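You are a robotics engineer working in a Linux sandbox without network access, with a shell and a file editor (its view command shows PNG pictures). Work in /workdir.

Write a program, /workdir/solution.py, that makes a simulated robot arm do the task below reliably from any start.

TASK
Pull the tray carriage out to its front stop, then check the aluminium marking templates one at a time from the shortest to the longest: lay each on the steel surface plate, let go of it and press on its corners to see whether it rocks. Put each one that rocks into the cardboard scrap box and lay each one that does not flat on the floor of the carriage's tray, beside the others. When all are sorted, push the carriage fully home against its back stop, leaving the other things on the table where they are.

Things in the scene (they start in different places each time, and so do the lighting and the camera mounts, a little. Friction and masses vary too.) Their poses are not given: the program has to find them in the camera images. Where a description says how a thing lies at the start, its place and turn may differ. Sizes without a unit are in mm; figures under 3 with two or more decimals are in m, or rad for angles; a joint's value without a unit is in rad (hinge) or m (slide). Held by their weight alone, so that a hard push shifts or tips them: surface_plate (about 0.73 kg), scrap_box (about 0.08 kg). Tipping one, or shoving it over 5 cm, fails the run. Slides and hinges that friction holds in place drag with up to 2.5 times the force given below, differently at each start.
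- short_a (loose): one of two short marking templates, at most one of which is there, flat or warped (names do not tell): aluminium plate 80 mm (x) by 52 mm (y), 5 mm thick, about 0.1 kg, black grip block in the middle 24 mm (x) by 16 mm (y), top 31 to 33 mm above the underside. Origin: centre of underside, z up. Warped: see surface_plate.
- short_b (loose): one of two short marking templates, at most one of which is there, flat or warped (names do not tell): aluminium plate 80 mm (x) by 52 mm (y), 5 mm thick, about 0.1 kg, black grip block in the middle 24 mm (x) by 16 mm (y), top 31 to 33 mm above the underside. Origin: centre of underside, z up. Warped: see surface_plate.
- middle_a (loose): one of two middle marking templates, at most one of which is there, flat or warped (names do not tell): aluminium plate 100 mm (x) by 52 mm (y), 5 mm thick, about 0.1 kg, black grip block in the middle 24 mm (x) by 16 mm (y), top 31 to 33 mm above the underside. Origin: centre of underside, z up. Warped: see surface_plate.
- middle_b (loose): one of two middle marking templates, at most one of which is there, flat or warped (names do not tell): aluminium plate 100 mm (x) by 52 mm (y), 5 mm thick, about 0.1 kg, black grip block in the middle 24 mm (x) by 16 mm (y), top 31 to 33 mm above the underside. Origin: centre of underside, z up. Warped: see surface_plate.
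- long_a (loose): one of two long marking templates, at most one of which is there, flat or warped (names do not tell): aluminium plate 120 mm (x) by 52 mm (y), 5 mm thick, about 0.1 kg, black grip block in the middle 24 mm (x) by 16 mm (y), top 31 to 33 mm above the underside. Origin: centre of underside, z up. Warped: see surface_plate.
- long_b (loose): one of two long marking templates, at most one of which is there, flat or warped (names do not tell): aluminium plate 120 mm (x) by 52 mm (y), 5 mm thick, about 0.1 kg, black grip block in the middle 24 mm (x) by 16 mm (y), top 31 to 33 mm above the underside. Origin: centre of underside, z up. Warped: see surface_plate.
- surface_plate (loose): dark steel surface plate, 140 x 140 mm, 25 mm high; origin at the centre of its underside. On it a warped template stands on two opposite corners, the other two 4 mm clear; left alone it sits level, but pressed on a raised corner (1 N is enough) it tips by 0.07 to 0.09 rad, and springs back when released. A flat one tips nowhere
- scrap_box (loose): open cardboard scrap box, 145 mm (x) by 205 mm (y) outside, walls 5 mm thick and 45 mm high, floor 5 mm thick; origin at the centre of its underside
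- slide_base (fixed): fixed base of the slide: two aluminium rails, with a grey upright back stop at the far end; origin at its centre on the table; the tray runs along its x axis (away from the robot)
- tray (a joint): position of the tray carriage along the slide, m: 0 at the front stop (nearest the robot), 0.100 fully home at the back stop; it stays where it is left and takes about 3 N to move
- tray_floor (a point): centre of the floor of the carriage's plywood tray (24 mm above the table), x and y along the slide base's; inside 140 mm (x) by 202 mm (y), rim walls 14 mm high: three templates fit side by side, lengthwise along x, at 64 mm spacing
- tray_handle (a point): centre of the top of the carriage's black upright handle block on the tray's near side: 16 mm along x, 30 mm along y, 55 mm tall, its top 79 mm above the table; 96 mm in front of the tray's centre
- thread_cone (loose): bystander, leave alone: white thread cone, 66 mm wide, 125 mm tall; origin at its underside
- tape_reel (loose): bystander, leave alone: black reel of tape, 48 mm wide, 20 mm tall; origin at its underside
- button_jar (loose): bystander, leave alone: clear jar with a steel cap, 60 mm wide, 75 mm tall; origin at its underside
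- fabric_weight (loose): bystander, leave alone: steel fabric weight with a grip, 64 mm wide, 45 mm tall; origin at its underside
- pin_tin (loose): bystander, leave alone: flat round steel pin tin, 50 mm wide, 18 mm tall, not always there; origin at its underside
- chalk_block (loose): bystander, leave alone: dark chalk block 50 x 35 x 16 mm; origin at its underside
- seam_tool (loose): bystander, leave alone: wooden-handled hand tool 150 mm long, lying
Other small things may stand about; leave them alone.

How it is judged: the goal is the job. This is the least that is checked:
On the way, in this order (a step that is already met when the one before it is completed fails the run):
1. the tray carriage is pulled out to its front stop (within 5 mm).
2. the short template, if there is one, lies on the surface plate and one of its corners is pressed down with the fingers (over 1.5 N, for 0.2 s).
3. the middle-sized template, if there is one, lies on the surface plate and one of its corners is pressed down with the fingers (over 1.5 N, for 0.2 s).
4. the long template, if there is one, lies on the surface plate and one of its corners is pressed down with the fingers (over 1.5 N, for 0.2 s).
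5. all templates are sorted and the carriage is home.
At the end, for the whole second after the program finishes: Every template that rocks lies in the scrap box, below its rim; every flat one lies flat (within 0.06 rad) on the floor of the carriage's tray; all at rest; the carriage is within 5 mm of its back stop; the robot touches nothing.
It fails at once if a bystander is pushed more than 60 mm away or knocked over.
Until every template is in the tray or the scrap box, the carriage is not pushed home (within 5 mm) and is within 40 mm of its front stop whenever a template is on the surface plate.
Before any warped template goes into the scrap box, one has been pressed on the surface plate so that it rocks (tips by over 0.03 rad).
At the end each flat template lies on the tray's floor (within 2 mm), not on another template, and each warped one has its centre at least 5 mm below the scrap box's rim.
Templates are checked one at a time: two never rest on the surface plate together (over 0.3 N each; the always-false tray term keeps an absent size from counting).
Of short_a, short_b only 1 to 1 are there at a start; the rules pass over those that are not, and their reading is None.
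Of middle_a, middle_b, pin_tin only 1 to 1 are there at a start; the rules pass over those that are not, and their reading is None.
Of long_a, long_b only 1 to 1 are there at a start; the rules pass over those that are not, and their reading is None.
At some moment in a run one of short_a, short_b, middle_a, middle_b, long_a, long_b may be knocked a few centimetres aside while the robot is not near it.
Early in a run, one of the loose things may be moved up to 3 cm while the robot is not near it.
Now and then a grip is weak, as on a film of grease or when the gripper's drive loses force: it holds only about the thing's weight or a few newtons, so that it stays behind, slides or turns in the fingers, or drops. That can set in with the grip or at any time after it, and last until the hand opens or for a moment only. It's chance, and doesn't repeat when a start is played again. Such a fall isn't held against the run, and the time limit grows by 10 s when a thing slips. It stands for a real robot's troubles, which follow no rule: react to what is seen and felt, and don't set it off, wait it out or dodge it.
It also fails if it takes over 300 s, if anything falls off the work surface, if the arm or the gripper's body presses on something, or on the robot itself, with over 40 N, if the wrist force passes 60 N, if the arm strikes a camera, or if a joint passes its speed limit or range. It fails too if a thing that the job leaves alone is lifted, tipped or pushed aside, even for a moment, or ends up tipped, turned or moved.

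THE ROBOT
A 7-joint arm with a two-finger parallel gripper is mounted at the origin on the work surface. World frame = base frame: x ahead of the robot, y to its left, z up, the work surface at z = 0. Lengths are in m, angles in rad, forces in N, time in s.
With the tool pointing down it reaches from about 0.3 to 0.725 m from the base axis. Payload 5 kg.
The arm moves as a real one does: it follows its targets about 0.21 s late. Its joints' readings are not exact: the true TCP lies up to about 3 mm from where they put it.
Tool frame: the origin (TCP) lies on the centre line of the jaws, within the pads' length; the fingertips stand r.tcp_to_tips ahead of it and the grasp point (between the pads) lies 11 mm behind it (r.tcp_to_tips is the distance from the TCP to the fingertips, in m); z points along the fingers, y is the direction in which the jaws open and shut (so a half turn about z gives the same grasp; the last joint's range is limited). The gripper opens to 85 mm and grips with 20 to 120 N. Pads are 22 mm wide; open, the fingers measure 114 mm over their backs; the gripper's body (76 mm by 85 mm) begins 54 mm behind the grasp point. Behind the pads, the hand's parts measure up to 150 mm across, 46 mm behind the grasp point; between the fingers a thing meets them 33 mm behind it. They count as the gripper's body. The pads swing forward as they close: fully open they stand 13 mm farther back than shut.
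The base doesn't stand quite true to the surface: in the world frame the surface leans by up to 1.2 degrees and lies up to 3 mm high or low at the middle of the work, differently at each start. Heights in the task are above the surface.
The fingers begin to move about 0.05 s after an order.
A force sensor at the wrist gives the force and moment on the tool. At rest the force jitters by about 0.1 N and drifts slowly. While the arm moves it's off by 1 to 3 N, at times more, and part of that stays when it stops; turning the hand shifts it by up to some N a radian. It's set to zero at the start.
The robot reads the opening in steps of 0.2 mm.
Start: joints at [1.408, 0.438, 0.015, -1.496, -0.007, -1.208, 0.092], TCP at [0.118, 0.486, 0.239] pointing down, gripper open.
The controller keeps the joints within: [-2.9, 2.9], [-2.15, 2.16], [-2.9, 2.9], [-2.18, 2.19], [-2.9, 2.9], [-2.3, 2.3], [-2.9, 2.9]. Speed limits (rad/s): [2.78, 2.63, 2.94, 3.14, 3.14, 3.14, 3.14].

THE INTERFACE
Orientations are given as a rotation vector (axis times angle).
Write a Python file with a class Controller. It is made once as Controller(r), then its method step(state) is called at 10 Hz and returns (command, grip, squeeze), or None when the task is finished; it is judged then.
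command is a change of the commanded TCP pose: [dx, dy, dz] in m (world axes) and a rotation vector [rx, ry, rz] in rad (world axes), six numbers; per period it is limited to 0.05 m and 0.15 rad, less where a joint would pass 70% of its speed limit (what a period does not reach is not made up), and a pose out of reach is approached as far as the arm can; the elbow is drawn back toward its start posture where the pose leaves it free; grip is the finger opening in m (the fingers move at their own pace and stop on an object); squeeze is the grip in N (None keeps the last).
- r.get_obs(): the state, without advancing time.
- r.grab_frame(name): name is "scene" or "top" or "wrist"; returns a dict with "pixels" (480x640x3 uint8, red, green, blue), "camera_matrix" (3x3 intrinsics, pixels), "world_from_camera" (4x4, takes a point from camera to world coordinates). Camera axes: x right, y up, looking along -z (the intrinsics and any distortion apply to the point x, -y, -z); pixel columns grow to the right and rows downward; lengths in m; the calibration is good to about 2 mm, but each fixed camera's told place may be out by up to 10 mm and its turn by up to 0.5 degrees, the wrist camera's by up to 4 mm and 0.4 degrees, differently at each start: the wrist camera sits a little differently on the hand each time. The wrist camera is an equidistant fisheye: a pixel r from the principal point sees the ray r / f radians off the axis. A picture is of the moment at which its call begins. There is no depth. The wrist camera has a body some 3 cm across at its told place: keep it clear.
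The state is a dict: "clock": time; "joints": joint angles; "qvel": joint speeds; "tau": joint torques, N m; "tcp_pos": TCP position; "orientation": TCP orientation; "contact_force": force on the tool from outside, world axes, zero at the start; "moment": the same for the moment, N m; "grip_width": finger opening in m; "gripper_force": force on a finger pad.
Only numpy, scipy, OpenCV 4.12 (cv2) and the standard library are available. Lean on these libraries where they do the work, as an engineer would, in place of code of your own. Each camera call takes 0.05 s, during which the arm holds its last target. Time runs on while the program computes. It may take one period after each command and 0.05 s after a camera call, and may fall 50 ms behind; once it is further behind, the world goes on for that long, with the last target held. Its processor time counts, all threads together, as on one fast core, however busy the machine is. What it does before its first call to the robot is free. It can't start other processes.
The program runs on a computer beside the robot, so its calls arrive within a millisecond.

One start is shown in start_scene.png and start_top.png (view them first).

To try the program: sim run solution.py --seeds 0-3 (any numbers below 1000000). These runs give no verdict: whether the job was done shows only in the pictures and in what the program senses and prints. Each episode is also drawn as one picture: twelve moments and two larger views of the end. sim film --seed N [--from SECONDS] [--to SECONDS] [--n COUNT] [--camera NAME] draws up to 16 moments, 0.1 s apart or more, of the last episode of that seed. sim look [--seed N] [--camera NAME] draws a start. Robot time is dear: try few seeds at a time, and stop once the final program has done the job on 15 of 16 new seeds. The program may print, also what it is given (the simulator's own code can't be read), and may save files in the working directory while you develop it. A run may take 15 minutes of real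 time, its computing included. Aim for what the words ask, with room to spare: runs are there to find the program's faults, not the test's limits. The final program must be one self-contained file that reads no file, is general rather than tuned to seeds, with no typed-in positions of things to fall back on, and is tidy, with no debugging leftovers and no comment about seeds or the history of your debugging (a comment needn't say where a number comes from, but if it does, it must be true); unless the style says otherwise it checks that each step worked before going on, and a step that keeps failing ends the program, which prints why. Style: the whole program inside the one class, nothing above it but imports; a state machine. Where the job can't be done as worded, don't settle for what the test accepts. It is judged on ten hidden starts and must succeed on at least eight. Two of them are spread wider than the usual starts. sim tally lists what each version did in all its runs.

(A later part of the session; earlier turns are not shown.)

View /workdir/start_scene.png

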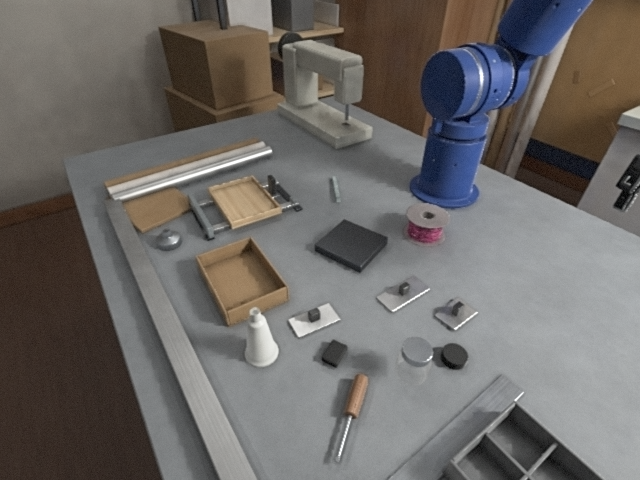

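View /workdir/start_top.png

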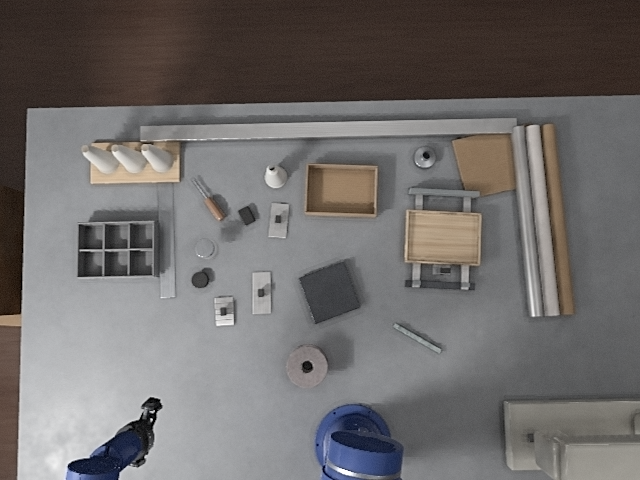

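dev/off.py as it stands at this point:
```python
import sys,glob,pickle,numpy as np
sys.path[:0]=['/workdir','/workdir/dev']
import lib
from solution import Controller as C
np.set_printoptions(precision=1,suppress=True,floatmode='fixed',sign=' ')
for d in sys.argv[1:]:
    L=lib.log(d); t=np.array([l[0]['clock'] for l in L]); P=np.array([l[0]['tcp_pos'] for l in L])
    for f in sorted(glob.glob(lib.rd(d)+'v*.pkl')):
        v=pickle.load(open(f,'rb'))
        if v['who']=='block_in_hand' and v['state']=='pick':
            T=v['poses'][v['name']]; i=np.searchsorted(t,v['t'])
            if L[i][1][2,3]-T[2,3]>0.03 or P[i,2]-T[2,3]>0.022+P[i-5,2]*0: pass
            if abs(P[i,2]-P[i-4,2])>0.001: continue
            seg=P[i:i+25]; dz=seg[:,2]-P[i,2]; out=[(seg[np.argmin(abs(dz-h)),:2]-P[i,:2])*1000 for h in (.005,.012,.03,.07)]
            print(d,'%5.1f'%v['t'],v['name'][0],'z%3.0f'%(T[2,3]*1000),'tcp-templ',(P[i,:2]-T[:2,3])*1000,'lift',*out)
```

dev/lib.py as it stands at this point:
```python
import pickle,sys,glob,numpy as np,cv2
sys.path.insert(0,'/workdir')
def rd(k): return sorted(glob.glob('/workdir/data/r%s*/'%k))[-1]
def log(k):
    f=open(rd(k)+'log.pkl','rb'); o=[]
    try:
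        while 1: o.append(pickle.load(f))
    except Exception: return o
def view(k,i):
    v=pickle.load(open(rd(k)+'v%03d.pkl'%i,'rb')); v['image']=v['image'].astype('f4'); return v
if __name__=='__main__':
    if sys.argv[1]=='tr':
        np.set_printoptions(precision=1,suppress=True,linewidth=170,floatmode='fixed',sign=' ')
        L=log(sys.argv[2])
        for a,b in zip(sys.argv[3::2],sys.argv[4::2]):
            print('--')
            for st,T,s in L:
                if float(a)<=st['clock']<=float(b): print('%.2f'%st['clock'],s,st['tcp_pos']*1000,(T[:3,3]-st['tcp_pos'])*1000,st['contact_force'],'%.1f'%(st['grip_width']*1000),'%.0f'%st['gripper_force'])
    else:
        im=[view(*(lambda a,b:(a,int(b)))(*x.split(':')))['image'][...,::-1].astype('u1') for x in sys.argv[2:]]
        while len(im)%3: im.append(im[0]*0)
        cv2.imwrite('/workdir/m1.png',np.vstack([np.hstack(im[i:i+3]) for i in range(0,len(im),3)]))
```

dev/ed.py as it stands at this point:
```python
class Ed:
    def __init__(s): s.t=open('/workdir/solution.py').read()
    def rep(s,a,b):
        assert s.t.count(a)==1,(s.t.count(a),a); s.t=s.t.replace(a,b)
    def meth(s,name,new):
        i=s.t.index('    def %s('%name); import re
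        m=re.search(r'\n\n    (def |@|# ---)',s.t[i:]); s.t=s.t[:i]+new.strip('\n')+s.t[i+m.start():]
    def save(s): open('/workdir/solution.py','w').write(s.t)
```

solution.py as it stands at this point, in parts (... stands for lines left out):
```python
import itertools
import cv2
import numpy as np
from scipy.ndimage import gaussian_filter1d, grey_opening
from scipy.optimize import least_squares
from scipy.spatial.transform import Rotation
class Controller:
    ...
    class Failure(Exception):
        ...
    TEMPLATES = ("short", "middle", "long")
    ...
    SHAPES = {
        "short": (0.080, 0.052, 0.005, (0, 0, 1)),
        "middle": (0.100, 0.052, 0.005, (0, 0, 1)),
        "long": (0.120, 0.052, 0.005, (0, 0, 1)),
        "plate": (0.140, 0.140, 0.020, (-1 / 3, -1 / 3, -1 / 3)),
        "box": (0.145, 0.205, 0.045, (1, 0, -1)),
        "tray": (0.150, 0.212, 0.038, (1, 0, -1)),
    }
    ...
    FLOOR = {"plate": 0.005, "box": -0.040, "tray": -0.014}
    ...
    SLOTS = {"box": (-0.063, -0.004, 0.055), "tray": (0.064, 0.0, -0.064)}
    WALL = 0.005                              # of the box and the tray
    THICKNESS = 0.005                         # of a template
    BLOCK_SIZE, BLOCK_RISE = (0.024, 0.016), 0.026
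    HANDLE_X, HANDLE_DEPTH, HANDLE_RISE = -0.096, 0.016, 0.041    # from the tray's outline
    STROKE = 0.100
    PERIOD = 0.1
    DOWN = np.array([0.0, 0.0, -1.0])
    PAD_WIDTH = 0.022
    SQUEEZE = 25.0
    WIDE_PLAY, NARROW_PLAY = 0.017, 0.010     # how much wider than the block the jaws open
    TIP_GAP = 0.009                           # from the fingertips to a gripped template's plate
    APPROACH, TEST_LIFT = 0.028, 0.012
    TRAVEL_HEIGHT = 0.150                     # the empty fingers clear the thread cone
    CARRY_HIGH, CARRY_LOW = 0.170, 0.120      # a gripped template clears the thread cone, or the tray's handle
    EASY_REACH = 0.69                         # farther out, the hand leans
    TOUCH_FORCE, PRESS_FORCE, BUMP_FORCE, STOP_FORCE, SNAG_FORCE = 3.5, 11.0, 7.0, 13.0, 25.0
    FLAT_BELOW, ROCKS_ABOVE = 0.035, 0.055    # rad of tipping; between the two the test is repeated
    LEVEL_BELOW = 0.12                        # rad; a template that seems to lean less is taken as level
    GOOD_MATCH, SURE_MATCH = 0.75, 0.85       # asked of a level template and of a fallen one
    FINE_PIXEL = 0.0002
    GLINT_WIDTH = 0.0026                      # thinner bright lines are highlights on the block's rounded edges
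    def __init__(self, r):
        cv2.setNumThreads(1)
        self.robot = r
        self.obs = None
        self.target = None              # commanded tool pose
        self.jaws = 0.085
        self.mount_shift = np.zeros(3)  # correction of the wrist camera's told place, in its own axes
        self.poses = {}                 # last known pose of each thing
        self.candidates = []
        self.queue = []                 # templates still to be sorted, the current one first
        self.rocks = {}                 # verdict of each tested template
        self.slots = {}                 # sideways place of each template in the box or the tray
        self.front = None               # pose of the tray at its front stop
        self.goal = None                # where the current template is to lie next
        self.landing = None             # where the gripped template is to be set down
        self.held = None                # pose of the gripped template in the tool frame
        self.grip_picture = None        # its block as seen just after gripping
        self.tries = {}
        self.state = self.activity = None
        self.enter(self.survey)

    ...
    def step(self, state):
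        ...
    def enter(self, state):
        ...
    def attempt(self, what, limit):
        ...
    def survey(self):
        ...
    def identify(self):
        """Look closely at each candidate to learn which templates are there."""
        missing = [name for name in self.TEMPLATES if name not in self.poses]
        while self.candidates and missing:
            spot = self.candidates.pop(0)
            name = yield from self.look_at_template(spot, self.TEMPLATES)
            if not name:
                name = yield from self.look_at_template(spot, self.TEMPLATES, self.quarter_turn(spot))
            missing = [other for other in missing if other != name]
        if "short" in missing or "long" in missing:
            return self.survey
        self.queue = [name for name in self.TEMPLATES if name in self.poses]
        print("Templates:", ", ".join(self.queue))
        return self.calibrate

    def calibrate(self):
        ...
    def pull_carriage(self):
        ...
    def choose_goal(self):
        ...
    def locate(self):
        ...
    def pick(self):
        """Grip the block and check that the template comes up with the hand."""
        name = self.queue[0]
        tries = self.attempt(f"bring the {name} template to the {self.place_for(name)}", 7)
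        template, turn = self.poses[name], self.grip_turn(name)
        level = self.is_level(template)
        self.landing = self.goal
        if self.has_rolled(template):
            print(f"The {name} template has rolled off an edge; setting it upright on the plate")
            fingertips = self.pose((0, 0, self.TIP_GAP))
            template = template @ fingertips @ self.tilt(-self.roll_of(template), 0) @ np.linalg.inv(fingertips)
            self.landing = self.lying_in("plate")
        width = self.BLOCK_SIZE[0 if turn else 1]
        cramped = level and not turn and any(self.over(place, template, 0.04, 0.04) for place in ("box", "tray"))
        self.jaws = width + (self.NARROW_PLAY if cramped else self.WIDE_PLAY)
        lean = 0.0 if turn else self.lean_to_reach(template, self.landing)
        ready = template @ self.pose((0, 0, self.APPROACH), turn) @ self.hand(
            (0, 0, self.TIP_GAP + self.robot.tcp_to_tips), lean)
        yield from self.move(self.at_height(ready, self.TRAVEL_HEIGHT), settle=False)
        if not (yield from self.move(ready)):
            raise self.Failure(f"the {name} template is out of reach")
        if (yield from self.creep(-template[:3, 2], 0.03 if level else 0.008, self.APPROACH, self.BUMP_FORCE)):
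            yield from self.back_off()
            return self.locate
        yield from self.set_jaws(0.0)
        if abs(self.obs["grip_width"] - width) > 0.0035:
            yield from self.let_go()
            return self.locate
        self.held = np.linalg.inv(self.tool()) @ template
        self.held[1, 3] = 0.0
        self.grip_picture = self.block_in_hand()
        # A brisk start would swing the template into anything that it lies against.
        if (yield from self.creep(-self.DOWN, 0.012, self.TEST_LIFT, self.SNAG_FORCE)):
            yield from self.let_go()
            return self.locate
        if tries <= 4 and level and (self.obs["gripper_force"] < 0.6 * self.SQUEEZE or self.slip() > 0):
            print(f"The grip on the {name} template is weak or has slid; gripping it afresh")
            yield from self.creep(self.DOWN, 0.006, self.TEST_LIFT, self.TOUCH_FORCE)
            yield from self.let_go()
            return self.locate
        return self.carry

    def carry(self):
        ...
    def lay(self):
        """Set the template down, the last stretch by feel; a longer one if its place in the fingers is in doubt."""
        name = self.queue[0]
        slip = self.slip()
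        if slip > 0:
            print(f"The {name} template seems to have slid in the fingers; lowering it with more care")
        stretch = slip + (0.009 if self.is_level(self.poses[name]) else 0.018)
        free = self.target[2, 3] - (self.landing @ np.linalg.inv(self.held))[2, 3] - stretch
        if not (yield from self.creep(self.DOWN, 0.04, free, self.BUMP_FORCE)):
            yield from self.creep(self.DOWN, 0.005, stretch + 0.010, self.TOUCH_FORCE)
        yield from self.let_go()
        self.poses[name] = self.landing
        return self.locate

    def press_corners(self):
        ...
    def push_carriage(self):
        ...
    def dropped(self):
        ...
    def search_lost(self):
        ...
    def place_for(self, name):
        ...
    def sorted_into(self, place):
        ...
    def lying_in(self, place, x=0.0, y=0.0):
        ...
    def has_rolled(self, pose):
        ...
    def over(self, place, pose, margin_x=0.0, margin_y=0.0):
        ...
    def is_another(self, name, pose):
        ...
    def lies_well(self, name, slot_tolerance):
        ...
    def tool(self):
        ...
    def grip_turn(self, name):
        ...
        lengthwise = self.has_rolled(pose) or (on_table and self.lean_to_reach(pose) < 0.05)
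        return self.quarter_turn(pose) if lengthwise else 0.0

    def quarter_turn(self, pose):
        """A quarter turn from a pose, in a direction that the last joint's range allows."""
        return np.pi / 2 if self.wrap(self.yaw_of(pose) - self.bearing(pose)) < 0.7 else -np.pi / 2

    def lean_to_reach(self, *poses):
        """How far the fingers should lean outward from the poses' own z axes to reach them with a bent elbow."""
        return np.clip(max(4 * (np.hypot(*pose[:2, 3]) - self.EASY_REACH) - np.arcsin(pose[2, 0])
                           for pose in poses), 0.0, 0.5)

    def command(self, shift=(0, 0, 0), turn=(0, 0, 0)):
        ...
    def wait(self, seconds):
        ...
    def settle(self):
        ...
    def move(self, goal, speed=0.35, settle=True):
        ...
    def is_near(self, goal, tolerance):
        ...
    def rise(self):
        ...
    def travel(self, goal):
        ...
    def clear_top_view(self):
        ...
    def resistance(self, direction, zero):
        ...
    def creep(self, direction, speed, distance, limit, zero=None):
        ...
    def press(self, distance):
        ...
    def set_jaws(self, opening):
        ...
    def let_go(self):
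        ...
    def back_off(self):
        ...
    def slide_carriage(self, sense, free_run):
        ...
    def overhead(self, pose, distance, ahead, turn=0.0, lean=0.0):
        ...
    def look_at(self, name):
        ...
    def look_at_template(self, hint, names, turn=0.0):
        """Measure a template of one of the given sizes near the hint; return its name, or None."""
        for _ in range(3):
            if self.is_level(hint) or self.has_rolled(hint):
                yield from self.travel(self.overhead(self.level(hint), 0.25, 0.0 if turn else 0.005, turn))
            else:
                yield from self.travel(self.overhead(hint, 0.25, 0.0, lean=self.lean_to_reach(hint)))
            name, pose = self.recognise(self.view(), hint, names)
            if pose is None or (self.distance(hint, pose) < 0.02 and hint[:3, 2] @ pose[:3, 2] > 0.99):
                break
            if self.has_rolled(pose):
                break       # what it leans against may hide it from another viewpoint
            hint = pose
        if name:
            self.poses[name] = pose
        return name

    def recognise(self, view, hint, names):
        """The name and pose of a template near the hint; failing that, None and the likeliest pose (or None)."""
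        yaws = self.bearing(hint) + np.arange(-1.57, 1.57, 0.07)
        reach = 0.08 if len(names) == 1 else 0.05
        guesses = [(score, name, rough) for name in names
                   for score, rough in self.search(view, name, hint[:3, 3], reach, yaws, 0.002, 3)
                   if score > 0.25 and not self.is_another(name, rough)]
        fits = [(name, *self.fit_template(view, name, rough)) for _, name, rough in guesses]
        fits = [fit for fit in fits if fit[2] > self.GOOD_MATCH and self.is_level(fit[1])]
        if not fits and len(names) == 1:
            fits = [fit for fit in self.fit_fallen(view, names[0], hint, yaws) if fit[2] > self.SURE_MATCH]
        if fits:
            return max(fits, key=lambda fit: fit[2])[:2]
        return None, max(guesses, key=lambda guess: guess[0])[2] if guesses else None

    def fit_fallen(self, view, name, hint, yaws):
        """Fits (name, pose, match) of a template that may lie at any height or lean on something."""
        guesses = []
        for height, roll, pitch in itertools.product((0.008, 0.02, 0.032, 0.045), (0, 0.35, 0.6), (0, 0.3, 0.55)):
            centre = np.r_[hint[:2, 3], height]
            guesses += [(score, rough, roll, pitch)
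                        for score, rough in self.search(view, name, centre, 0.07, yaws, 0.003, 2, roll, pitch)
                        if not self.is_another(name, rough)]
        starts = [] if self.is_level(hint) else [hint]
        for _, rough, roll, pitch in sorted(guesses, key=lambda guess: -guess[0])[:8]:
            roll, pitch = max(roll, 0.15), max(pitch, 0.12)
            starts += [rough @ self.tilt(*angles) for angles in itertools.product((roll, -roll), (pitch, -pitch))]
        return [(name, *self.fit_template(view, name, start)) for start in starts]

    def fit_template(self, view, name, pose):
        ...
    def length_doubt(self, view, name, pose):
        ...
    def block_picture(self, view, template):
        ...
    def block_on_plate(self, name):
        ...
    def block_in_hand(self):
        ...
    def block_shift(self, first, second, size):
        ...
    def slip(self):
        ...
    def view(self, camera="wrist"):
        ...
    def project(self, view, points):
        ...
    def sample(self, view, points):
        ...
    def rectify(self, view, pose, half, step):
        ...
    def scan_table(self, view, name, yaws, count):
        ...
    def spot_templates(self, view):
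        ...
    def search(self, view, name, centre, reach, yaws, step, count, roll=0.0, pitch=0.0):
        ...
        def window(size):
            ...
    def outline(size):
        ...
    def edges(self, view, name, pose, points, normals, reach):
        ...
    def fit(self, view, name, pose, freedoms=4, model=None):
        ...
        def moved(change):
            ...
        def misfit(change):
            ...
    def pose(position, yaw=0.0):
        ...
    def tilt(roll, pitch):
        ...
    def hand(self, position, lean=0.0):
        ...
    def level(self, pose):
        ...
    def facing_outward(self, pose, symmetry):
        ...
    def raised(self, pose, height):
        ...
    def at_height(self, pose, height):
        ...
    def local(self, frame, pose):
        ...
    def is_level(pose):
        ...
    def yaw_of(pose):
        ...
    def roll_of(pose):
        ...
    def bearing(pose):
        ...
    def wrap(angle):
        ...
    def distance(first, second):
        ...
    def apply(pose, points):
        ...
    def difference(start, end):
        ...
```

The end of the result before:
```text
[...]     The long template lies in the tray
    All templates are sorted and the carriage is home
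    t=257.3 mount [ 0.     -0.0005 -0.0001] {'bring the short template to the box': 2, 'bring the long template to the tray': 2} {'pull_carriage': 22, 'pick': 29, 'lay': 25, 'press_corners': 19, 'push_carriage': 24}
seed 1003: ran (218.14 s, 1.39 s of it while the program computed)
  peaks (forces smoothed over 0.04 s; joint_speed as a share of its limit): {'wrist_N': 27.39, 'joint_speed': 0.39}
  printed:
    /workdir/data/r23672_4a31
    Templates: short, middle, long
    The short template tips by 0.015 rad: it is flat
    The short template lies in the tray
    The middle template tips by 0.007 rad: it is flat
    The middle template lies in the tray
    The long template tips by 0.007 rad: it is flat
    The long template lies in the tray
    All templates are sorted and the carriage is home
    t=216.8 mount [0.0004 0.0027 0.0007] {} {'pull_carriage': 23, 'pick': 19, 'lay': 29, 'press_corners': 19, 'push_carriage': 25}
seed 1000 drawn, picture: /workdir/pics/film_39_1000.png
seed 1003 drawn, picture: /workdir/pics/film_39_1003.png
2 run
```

```bash
cd /workdir && sed -n '/ 6[0-9]\.. ==/,/ 13[0-9]\.. ==/p' data/r23672_298a/ev.txt | cut -c1-200; python3 dev/off.py 23672_298a 23672_4a31; sim tally | tail -1; sim film --seed 1000 --from 72 --to 102 --n 16 --camera wrist; python3 dev/lib.py tr 23672_4a31 40 43
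```

```text
  65.1 == choose_goal
  68.0   fit v20 box [0.6972 0.0162 0.0446] 0.032 [1. 1. 1. 1.]
  68.0 == locate
  69.8   rec v21 ['short'] -> None [ 0.4577 -0.1012  0.0322] -0.011 tilt 0.00 ['0.64s', '0.62s', '0.61s', '0.56s'] 33
  72.3   rec v22 ['short'] -> None [ 0.4577 -0.1152  0.0322] -0.038 tilt 0.00 ['0.81s', '0.77s', '0.74s', '0.72s'] 34
  72.3 == search_lost
  83.0   rec v24 ['short'] -> short [ 0.46   -0.1144  0.021 ] -0.002 tilt 0.54 ['0.86s', '0.86s', '0.80s', '0.80s'] 35
  83.0 == locate
  87.4   rec v25 ['short'] -> short [ 0.4602 -0.1145  0.0211] -0.011 tilt 0.53 ['0.94s', '0.94s', '0.90s', '0.88s'] 36
  87.4 == pick
  94.7   creep False v 0.008 went 27.4 of 28.0 [ 0.4595 -0.1187  0.0374]
  96.3 == carry
  98.2 == lay
  98.2   shift [-0.2  0. ]
 101.1   creep True v 0.005 went 3.8 of 28.0 [ 0.4542 -0.0226  0.0612]
 101.8 == locate
 105.5   rec v28 ['short'] -> short [ 0.4575 -0.0147  0.032 ] -0.180 tilt 0.00 ['1.00s', '0.42s', '0.41s'] 3
 105.5 == pick
 111.1   shift [0. 0.]
 111.1 == carry
 113.7 == lay
 113.7   shift [0. 0.]
 117.3   creep True v 0.005 went 3.4 of 19.0 [ 0.684  -0.0473  0.0325]
 118.0 == locate
 119.8   rec v32 ['short'] -> short [ 0.684  -0.0464  0.0151] 0.032 tilt 0.00 ['1.00s', '0.21s', '0.14s'] 3
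 119.8 == choose_goal
 121.5   fit v33 plate [ 0.4539 -0.0232  0.0192] -0.168 [1.   1.   1.   0.96]
 121.5 == locate
 124.9   rec v34 ['middle'] -> middle [ 0.4164  0.3    -0.0003] -0.088 tilt 0.00 ['0.96m'] 1
 124.9 == pick
 130.5   shift [0. 0.]
 130.5 == carry
23672_298a  37.1 s z  3 tcp-templ [ 0.7  0.6] lift [-2.4 -1.1] [-1.1 -0.5] [-1.4 -0.6] [ 0.0 -0.3]
23672_298a  95.0 s z 21 tcp-templ [-0.5 -4.3] lift [-0.5  0.0] [-0.3  0.1] [-0.9  1.2] [ 1.2  1.2]
23672_298a 129.2 m z -0 tcp-templ [ 0.3  0.4] lift [-0.9 -0.6] [-0.2 -0.1] [-0.9 -0.6] [ 0.4  0.3]
23672_298a 166.6 m z 31 tcp-templ [ 0.2  0.5] lift [-3.0  0.4] [-0.5  0.1] [-1.1  0.8] [ 2.7  0.5]
23672_298a 189.1 l z -3 tcp-templ [ 0.1  0.2] lift [-0.7 -0.3] [-0.5 -0.3] [-0.5 -0.7] [ 1.7 -1.6]
23672_298a 225.7 l z 30 tcp-templ [ 0.2  0.1] lift [-2.0  0.6] [-0.1  0.5] [-0.1  0.5] [-0.1  0.5]
23672_298a 235.0 l z 30 tcp-templ [ 0.3  0.4] lift [-2.9  0.4] [-0.6  0.1] [-1.1  1.3] [ 2.2  0.6]
23672_4a31  40.0 s z  4 tcp-templ [ 0.8  0.4] lift [-2.3 -0.6] [-1.3 -0.3] [-1.5 -0.4] [-0.0 -0.5]
23672_4a31  74.3 s z 29 tcp-templ [ 0.3  0.8] lift [-3.6 -1.1] [-0.5 -0.6] [-1.1  0.4] [ 2.3  0.3]
23672_4a31  96.2 m z  4 tcp-templ [ 0.1  0.3] lift [-1.5 -0.8] [-0.5 -0.3] [-0.6 -0.6] [ 1.0 -1.2]
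23672_4a31 132.4 m z 28 tcp-templ [ 0.3  0.7] lift [-3.4  0.5] [-0.5 -0.3] [-1.1  0.4] [ 1.5  0.7]
23672_4a31 153.8 l z  5 tcp-templ [-0.0  0.1] lift [-1.8 -0.5] [-0.4 -0.1] [-0.1 -1.1] [ 2.3 -2.7]
23672_4a31 190.6 l z 29 tcp-templ [ 0.3  0.8] lift [-3.6 -1.0] [-0.5 -0.5] [-1.1  0.5] [ 1.8  0.4]
The program as it stands hasn't run.
picture: /workdir/pics/part_39_1000.png
--
40.03 pick [ 523.8  157.3   22.4] [-0.8 -0.4 -0.0] [ 1.1  0.4  4.0] 23.3 26
40.18 pick [ 523.6  157.3   22.3] [-0.5 -0.4  1.2] [  1.3   2.6  17.1] 23.3 27
40.28 pick [ 523.5  157.2   22.3] [-0.4 -0.3  2.4] [  2.3   1.3  13.7] 23.3 27
40.38 pick [ 523.3  157.1   22.3] [-0.2 -0.2  3.6] [ 1.9  0.7  9.5] 23.3 27
40.48 pick [ 523.1  157.0   22.3] [-0.1 -0.2  4.8] [ 1.5  0.0  6.1] 23.3 26
40.58 pick [ 522.9  157.1   22.4] [ 0.1 -0.2  6.0] [ 0.9 -0.2  3.5] 23.3 26
40.68 pick [ 522.0  156.9   22.4] [ 1.0 -0.0  7.2] [ 1.0  0.1  2.9] 23.3 26
40.78 pick [ 520.1  156.2   22.6] [ 2.9  0.6  8.1] [ 0.7  0.1  1.1] 23.3 26
40.88 pick [ 519.6  156.1   24.5] [ 3.4  0.8  7.5] [-0.1 -0.1 -0.7] 23.3 25
40.98 pick [ 521.5  156.8   27.8] [ 1.5  0.1  5.3] [ 0.1  0.0 -0.7] 23.3 25
41.08 pick [ 522.7  157.1   30.5] [ 0.3 -0.2  2.6] [-0.3  0.5 -0.3] 23.3 25
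41.18 pick [ 522.9  157.1   32.2] [ 0.1 -0.3  1.0] [ 0.1  0.1 -0.6] 23.3 25
41.28 pick [ 523.0  157.2   33.0] [ 0.0 -0.3  0.1] [ 0.2  0.0 -0.4] 23.3 25
41.38 carry [ 523.0  157.2   33.3] [-0.0 -0.3  3.0] [ 0.1  0.1 -0.6] 23.3 25
41.53 carry [ 523.0  157.2   33.5] [ 0.0 -0.3 11.5] [ 0.3 -0.0 -0.6] 23.3 25
41.63 carry [ 522.5  157.0   34.4] [ 0.5 -0.1 23.7] [ 0.3 -0.1 -1.0] 23.3 25
41.73 carry [ 522.1  156.8   38.8] [  0.9   0.0  35.5] [ 0.1  0.3 -1.3] 23.3 25
41.83 carry [ 522.3  156.9   47.8] [ 0.7 -0.0 44.5] [-0.0 -0.4 -0.8] 23.3 25
41.93 carry [ 522.9  157.0   61.1] [ 0.1 -0.2 49.7] [ 0.1  0.4 -1.1] 23.3 25
42.03 carry [ 523.5  157.0   77.3] [-0.5 -0.2 51.6] [ 0.1 -0.1 -0.6] 23.3 25
42.13 carry [ 523.7  156.8   94.9] [-0.7  0.0 50.1] [ 0.3  0.6 -0.3] 23.3 25
42.23 carry [ 524.0  156.5  113.0] [-0.9  0.3 45.1] [ 0.7  0.5 -0.5] 23.3 25
42.33 carry [ 524.2  156.2  130.5] [-1.1  0.6 36.3] [ 0.6  0.2 -0.6] 23.3 25
42.43 carry [ 524.3  155.9  146.3] [-1.3  1.0 23.7] [-0.1 -0.1 -0.3] 23.3 25
42.53 carry [ 524.4  155.6  158.9] [-2.9 -2.3 11.1] [ 0.2 -0.4  0.2] 23.3 25
42.63 carry [ 524.1  156.5  166.4] [ -6.7 -13.0   3.6] [-0.0 -0.1  0.4] 23.3 25
42.73 carry [ 523.1  156.6  168.9] [-11.9 -28.1   1.1] [-0.2  0.6 -0.8] 23.3 25
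42.83 carry [ 522.6  153.9  170.6] [-19.2 -44.0  -0.6] [ 0.7  0.4  0.2] 23.3 25
42.93 carry [ 514.7  145.6  169.8] [-20.2 -56.9   0.2] [-0.4  0.9 -1.1] 23.3 25
```

View /workdir/pics/part_39_1000.png

```bash
cd /workdir && python3 - <<'E'
import sys; sys.path[:0]=['/workdir','/workdir/dev']
import lib,numpy as np
for d in('23672_298a','23672_4a31'):
    L=lib.log(d); last=-9
    for st,T,s in L:
        f=np.linalg.norm(st['contact_force'])
        if f>20 and st['clock']-last>1: print(d,'%.1f'%st['clock'],s,st['contact_force'].round(0)); last=st['clock']
E
grep -h "creep True v 0.005" data/r23672*/ev.txt; python3 dev/lib.py tr 23672_298a 115.8 118
```

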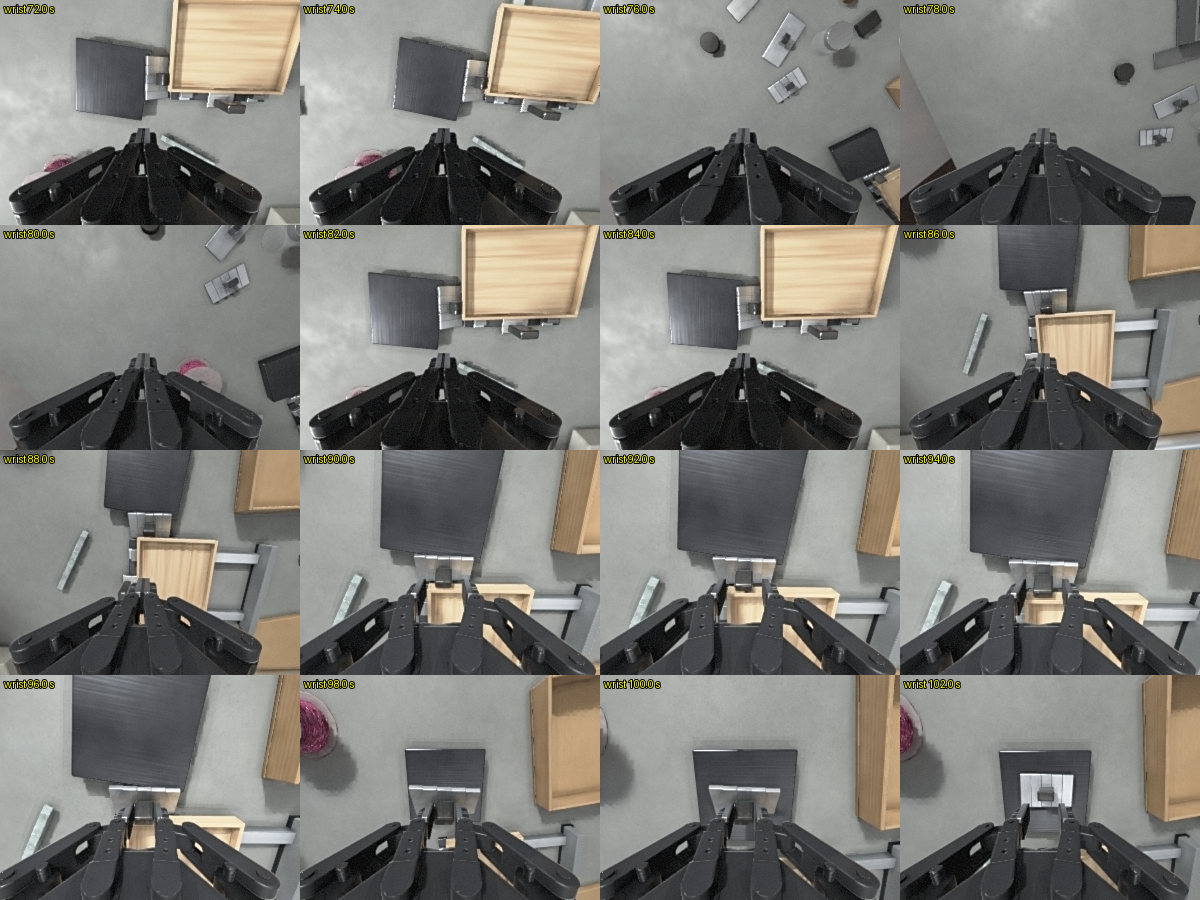

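```text
23672_298a 25.3 pull_carriage [ 16.  -7. -12.]
23672_298a 45.8 lay [-4.  2. 25.]
23672_298a 109.9 pick [-4.  2. 20.]
23672_298a 139.1 lay [-4.  3. 23.]
23672_298a 254.8 push_carriage [-20.  -3.  13.]
23672_4a31 27.6 pull_carriage [ 19.   1. -13.]
23672_4a31 49.2 lay [-2.  3. 27.]
23672_4a31 164.1 lay [ 0.  3. 22.]
23672_4a31 214.3 push_carriage [-20.  -1.  15.]
  45.8   creep True v 0.005 went 6.9 of 19.0 [ 0.4542 -0.0222  0.0495]
 101.1   creep True v 0.005 went 3.8 of 28.0 [ 0.4542 -0.0226  0.0612]
 117.3   creep True v 0.005 went 3.4 of 19.0 [ 0.684  -0.0473  0.0325]
 139.1   creep True v 0.005 went 7.8 of 19.0 [ 0.4542 -0.0225  0.0483]
 176.8   creep True v 0.005 went 17.0 of 19.0 [0.6925 0.0125 0.0193]
 200.4   creep True v 0.005 went 9.6 of 19.0 [ 0.4543 -0.0229  0.0466]
 242.9   creep True v 0.005 went 10.1 of 19.0 [ 0.5111 -0.1793  0.0495]
  49.3   creep True v 0.005 went 9.6 of 19.0 [ 0.4475 -0.024   0.046 ]
  82.3   creep True v 0.005 went 8.4 of 19.0 [ 0.5291 -0.1832  0.0443]
 107.7   creep True v 0.005 went 18.1 of 19.0 [ 0.4477 -0.0245  0.0365]
 141.4   creep True v 0.005 went 9.9 of 19.0 [ 0.5257 -0.2471  0.0429]
 164.2   creep True v 0.005 went 9.2 of 19.0 [ 0.4475 -0.0248  0.0452]
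 199.6   creep True v 0.005 went 9.8 of 19.0 [ 0.5223 -0.311   0.0429]
--
115.80 lay [684.0 -47.1  47.9] [ -0.1  -0.2 -11.9] [-1.0 -0.9 -0.8] 15.2 28
115.90 lay [684.0 -47.2  44.1] [-0.1 -0.1 -8.1] [-0.5 -1.1 -0.3] 15.2 28
116.00 lay [683.9 -47.2  40.3] [-0.0 -0.0 -4.3] [-0.1 -0.4 -0.8] 15.2 28
116.10 lay [683.6 -47.2  37.6] [ 0.3 -0.0 -1.7] [-0.4 -0.5 -0.8] 15.2 28
116.20 lay [683.7 -47.2  36.7] [ 0.1 -0.0 -1.3] [-0.4 -0.8 -0.9] 15.2 28
116.30 lay [683.9 -47.3  36.7] [-0.1  0.0 -1.7] [-0.4 -0.8 -0.8] 15.2 28
116.40 lay [684.1 -47.3  36.6] [-0.2  0.0 -2.2] [-0.5 -0.7 -0.9] 15.2 28
116.50 lay [684.2 -47.3  36.5] [-0.3  0.1 -2.6] [-0.5 -0.6 -0.9] 15.2 28
116.60 lay [684.2 -47.4  36.1] [-0.4  0.1 -2.7] [-0.4 -0.7 -0.9] 15.2 28
116.70 lay [683.9 -47.3  35.0] [-0.1  0.1 -2.1] [-0.4 -0.9 -0.8] 15.2 28
116.80 lay [683.7 -47.3  34.2] [ 0.1  0.0 -1.7] [-0.6 -0.7 -0.7] 15.2 28
116.90 lay [683.8 -47.3  33.8] [ 0.0  0.0 -1.8] [-0.7 -0.8 -0.7] 15.2 28
117.00 lay [683.9 -47.3  33.5] [-0.0  0.1 -2.0] [-0.7 -0.7 -0.9] 15.2 28
117.10 lay [683.9 -47.3  33.1] [-0.1  0.0 -2.1] [-0.7 -0.7 -0.8] 15.2 28
117.20 lay [683.9 -47.4  32.6] [-0.1  0.1  0.0] [-1.4 -0.2  4.8] 15.2 29
117.30 lay [684.0 -47.3  32.5] [-0.1  0.1  0.1] [-2.5  0.9  9.6] 15.2 30
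117.40 lay [683.9 -47.3  32.5] [-0.1  0.1  0.2] [-0.5 -0.6 -0.0] 21.1 0
117.50 lay [683.9 -47.3  32.5] [-0.1  0.1  0.2] [-0.6 -0.7 -0.3] 26.1 0
117.60 lay [683.9 -47.4  32.5] [-0.1  0.1  4.5] [-0.5 -0.8 -0.1] 26.1 0
117.70 lay [683.9 -47.4  32.5] [-0.1  0.1 14.1] [-0.6 -0.8 -0.1] 26.1 0
117.80 lay [683.9 -47.3  32.5] [-0.1  0.1 23.8] [-0.6 -0.8 -0.1] 26.1 0
117.90 lay [681.5 -47.7  33.6] [  2.4   0.4  27.1] [-0.5 -0.7 -0.5] 26.1 0
118.00 locate [679.2 -48.5  40.7] [  4.6   1.2  26.5] [-0.5 -0.8 -1.2] 26.1 0
```

```bash
cd /workdir && grep -h "creep True v 0.005" data/r2[12]*/ev.txt data/r23*/ev.txt| awk '$9==19.0{print $7}' | sort -n | tr '\n' ' '; cat > dev/e10.py <<'E'
import sys; sys.path.insert(0,'/workdir/dev')
from ed import Ed
e=Ed()
e.rep('''        self.candidates = []
''','''        self.candidates = []
        self.origins = {}               # where each template was first seen
''')
e.rep('''        print("Templates:"''','''        self.origins = {name: self.poses[name] for name in self.queue}
        print("Templates:"''')
e.rep('''        # A brisk start would swing the template into anything that it lies against.
        if (yield from self.creep(-self.DOWN, 0.012, self.TEST_LIFT, self.SNAG_FORCE)):
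''','''        if (yield from self.creep(self.way_back(name) - self.DOWN, 0.015, self.TEST_LIFT, self.SNAG_FORCE)):
''')
e.rep('''    def lean_to_reach(''','''    def way_back(self, name):
        """The sideways share of a lift: a template knocked across the table leaves whatever stopped it."""
        pose = self.poses[name]
        knock = self.distance(self.origins[name], pose)
        if name in self.rocks or self.over("plate", pose) or not 0.012 < knock < 0.1:
            return np.zeros(3)
        return 0.6 * (self.origins[name] - pose)[:3, 3] * (1, 1, 0) / knock

    def lean_to_reach(''')
e.rep('''            if self.has_rolled(pose):
                break ''','''            if name and self.has_rolled(pose):
                break ''')
e.rep('''        if not fits and len(names) == 1:
            fits = [fit for fit in self.fit_fallen(view, names[0], hint, yaws) if fit[2] > self.SURE_MATCH]
        if fits:
            return max(fits, key=lambda fit: fit[2])[:2]
''','''        if fits:
            return max(fits, key=lambda fit: fit[2])[:2]
        if len(names) == 1:
            match, pose = self.fit_fallen(view, names[0], hint, yaws)
            if match > self.GOOD_MATCH:
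                return names[0] if match > self.SURE_MATCH else None, pose
''')
e.rep('''"""Fits (name, pose, match) of a template that may lie at any height or lean on something."""''','''"""The best match and pose of a template that may lie at any height or lean on something."""''')
e.rep('''        return [(name, *self.fit_template(view, name, start)) for start in starts]
''','''        fits = [self.fit_template(view, name, start)[::-1] for start in starts]
        return max(fits, key=lambda fit: fit[0], default=(0.0, None))
''')
e.rep("(0.009 if self.is_level(self.poses[name]) else 0.018)","(0.011 if self.is_level(self.poses[name]) else 0.022)")
e.save()
E
python3 dev/e10.py; awk 'length>120' solution.py; python3 -m pyflakes solution.py; sim run solution.py --seeds 2000-2003
```

```text
3.4 4.8 5.0 5.2 5.3 5.6 5.7 5.7 5.7 5.9 6.3 6.8 6.9 6.9 7.1 7.2 7.4 7.5 7.6 7.6 7.8 8.1 8.2 8.4 8.4 8.5 8.5 8.7 8.8 8.8 8.9 8.9 8.9 9.0 9.0 9.0 9.2 9.2 9.2 9.2 9.2 9.4 9.4 9.4 9.5 9.5 9.6 9.6 9.6 9.6 9.6 9.6 9.7 9.8 9.8 9.8 9.8 9.8 9.8 9.9 9.9 9.9 9.9 9.9 9.9 9.9 9.9 10.1 10.1 10.1 10.1 10.1 10.1 10.1 10.1 10.2 10.2 10.3 10.3 10.3 10.3 10.3 10.3 10.5 10.8 10.9 11.1 11.1 11.2 11.3 11.4 11.5 11.9 15.9 17.0 17.8 18.1 seed 2000: ran (162.12 s, 1.32 s of it while the program computed)
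  peaks (forces smoothed over 0.04 s; joint_speed as a share of its limit): {'wrist_N': 27.17, 'joint_speed': 0.39}
  printed:
    Templates: short, long
    The short template tips by 0.085 rad: it rocks
    The short template lies in the box
    The long template tips by 0.084 rad: it rocks
    The grip on the long template is weak or has slid; gripping it afresh
    The long template lies in the box
    All templates are sorted and the carriage is home
seed 2001: ran (214.37 s, 1.52 s of it while the program computed)
  peaks (forces smoothed over 0.04 s; joint_speed as a share of its limit): {'wrist_N': 23.28, 'joint_speed': 0.37}
  printed:
    Templates: short, middle, long
    The short template tips by 0.008 rad: it is flat
    The short template lies in the tray
    The middle template tips by 0.007 rad: it is flat
    The middle template lies in the tray
    The long template tips by 0.084 rad: it rocks
    The long template lies in the box
    All templates are sorted and the carriage is home
seed 2002: ran (207.03 s, 1.58 s of it while the program computed)
  peaks (forces smoothed over 0.04 s; joint_speed as a share of its limit): {'wrist_N': 28.06, 'joint_speed': 0.39}
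  printed:
    Templates: short, middle, long
    The short template tips by 0.092 rad: it rocks
    The short template lies in the box
    The middle template tips by 0.007 rad: it is flat
    The middle template lies in the tray
    The long template tips by 0.007 rad: it is flat
    The long template lies in the tray
    All templates are sorted and the carriage is home
seed 2003: ran (216.47 s, 1.42 s of it while the program computed)
  peaks (forces smoothed over 0.04 s; joint_speed as a share of its limit): {'wrist_N': 30.44, 'joint_speed': 0.41}
  printed:
    Templates: short, middle, long
    The short template tips by 0.100 rad: it rocks
    The short template lies in the box
    The middle template tips by 0.087 rad: it rocks
    The middle template lies in the box
    The long template tips by 0.084 rad: it rocks
    The long template lies in the box
    All templates are sorted and the carriage is home
seed 2000 drawn, picture: /workdir/pics/film_43_2000.png
seed 2001 drawn, picture: /workdir/pics/film_43_2001.png
seed 2002 drawn, picture: /workdir/pics/film_43_2002.png
seed 2003 drawn, picture: /workdir/pics/film_43_2003.png
4 run
```

```bash
cd /workdir && sim tally | tail -1; cat > dev/ends.py <<'E'
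import cv2,sys,subprocess,glob,os,numpy as np
o=[]
for s in sys.argv[1:]:
    film=cv2.imread(max(glob.glob(f'pics/film_*_{s}.png'),key=os.path.getmtime))
    f=subprocess.run(f'sim film --seed {s} --n 2 --camera top',shell=True,capture_output=True,text=True).stdout.split()[-1]
    a=cv2.imread(f); A,B=a[:,:600].astype(int),a[:,600:].astype(int)
    d=np.clip(128+2*(B-A),0,255).astype('u1')
    c=lambda im: cv2.resize(im.astype('u1')[90:330,100:420],(427,320),interpolation=cv2.INTER_CUBIC)
    r=np.hstack([c(A),c(B),c(d),film[675:995,60:540]]); cv2.putText(r,s,(5,25),0,.9,(0,255,255),2); o.append(r)
cv2.imwrite('m1.png',np.vstack(o))
E
python3 dev/ends.py 2000 2001 2002 2003
```

View /workdir/m1.png

```text
version 15, solution.py as it stands: 4 runs, on seeds 2000-2003; peak wrist force 30 N, highest fall 0 mm, largest shift of a thing to be left alone 0 mm
```

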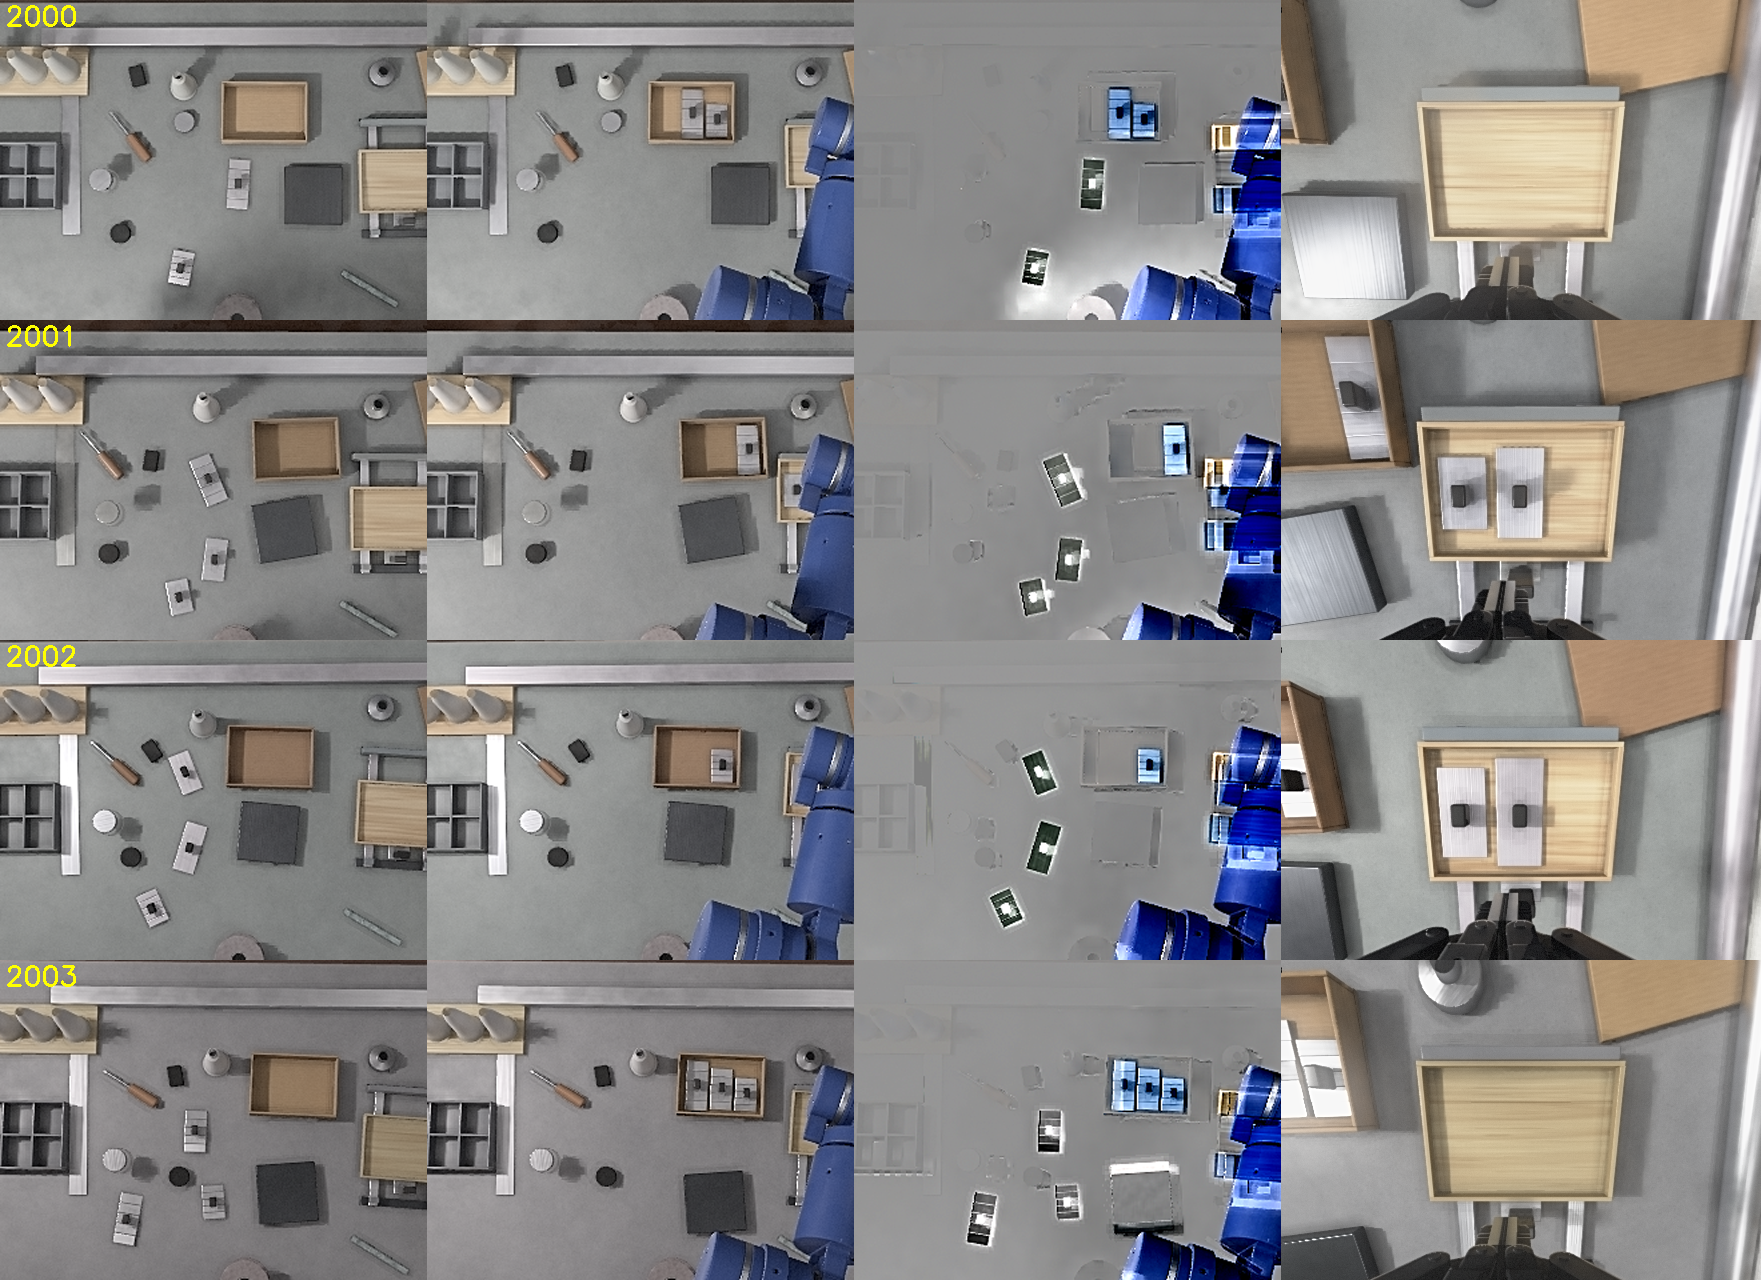

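```bash
cd /workdir && sim run solution.py --seeds 1001,1003; sim tally | tail -1; sim film --seed 2003 --from 0 --to 45 --n 16 --camera top
```

```text
seed 1001: ran (231.27 s, 1.22 s of it while the program computed)
  peaks (forces smoothed over 0.04 s; joint_speed as a share of its limit): {'wrist_N': 24.27, 'joint_speed': 0.43}
  printed:
    Templates: short, middle, long
    The short template seems to have slid in the fingers; lowering it with more care
    The short template tips by 0.008 rad: it is flat
    The short template lies in the tray
    The middle template tips by 0.007 rad: it is flat
    The middle template lies in the tray
    The long template tips by 0.007 rad: it is flat
    The long template lies in the tray
    All templates are sorted and the carriage is home
seed 1003: ran (229.52 s, 1.32 s of it while the program computed)
  peaks (forces smoothed over 0.04 s; joint_speed as a share of its limit): {'wrist_N': 27.21, 'joint_speed': 0.39}
  printed:
    Templates: short, middle, long
    The short template tips by 0.015 rad: it is flat
    The short template lies in the tray
    The middle template tips by 0.007 rad: it is flat
    The middle template lies in the tray
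    The grip on the long template is weak or has slid; gripping it afresh
    The long template tips by 0.007 rad: it is flat
    The long template seems to have slid in the fingers; lowering it with more care
    The long template lies in the tray
    All templates are sorted and the carriage is home
seed 1001 drawn, picture: /workdir/pics/film_45_1001.png
seed 1003 drawn, picture: /workdir/pics/film_45_1003.png
2 run
version 15, solution.py as it stands: 6 runs, on seeds 1001,1003,2000-2003; peak wrist force 30 N, highest fall 0 mm, largest shift of a thing to be left alone 2 mm
picture: /workdir/pics/part_44_2003.png
```

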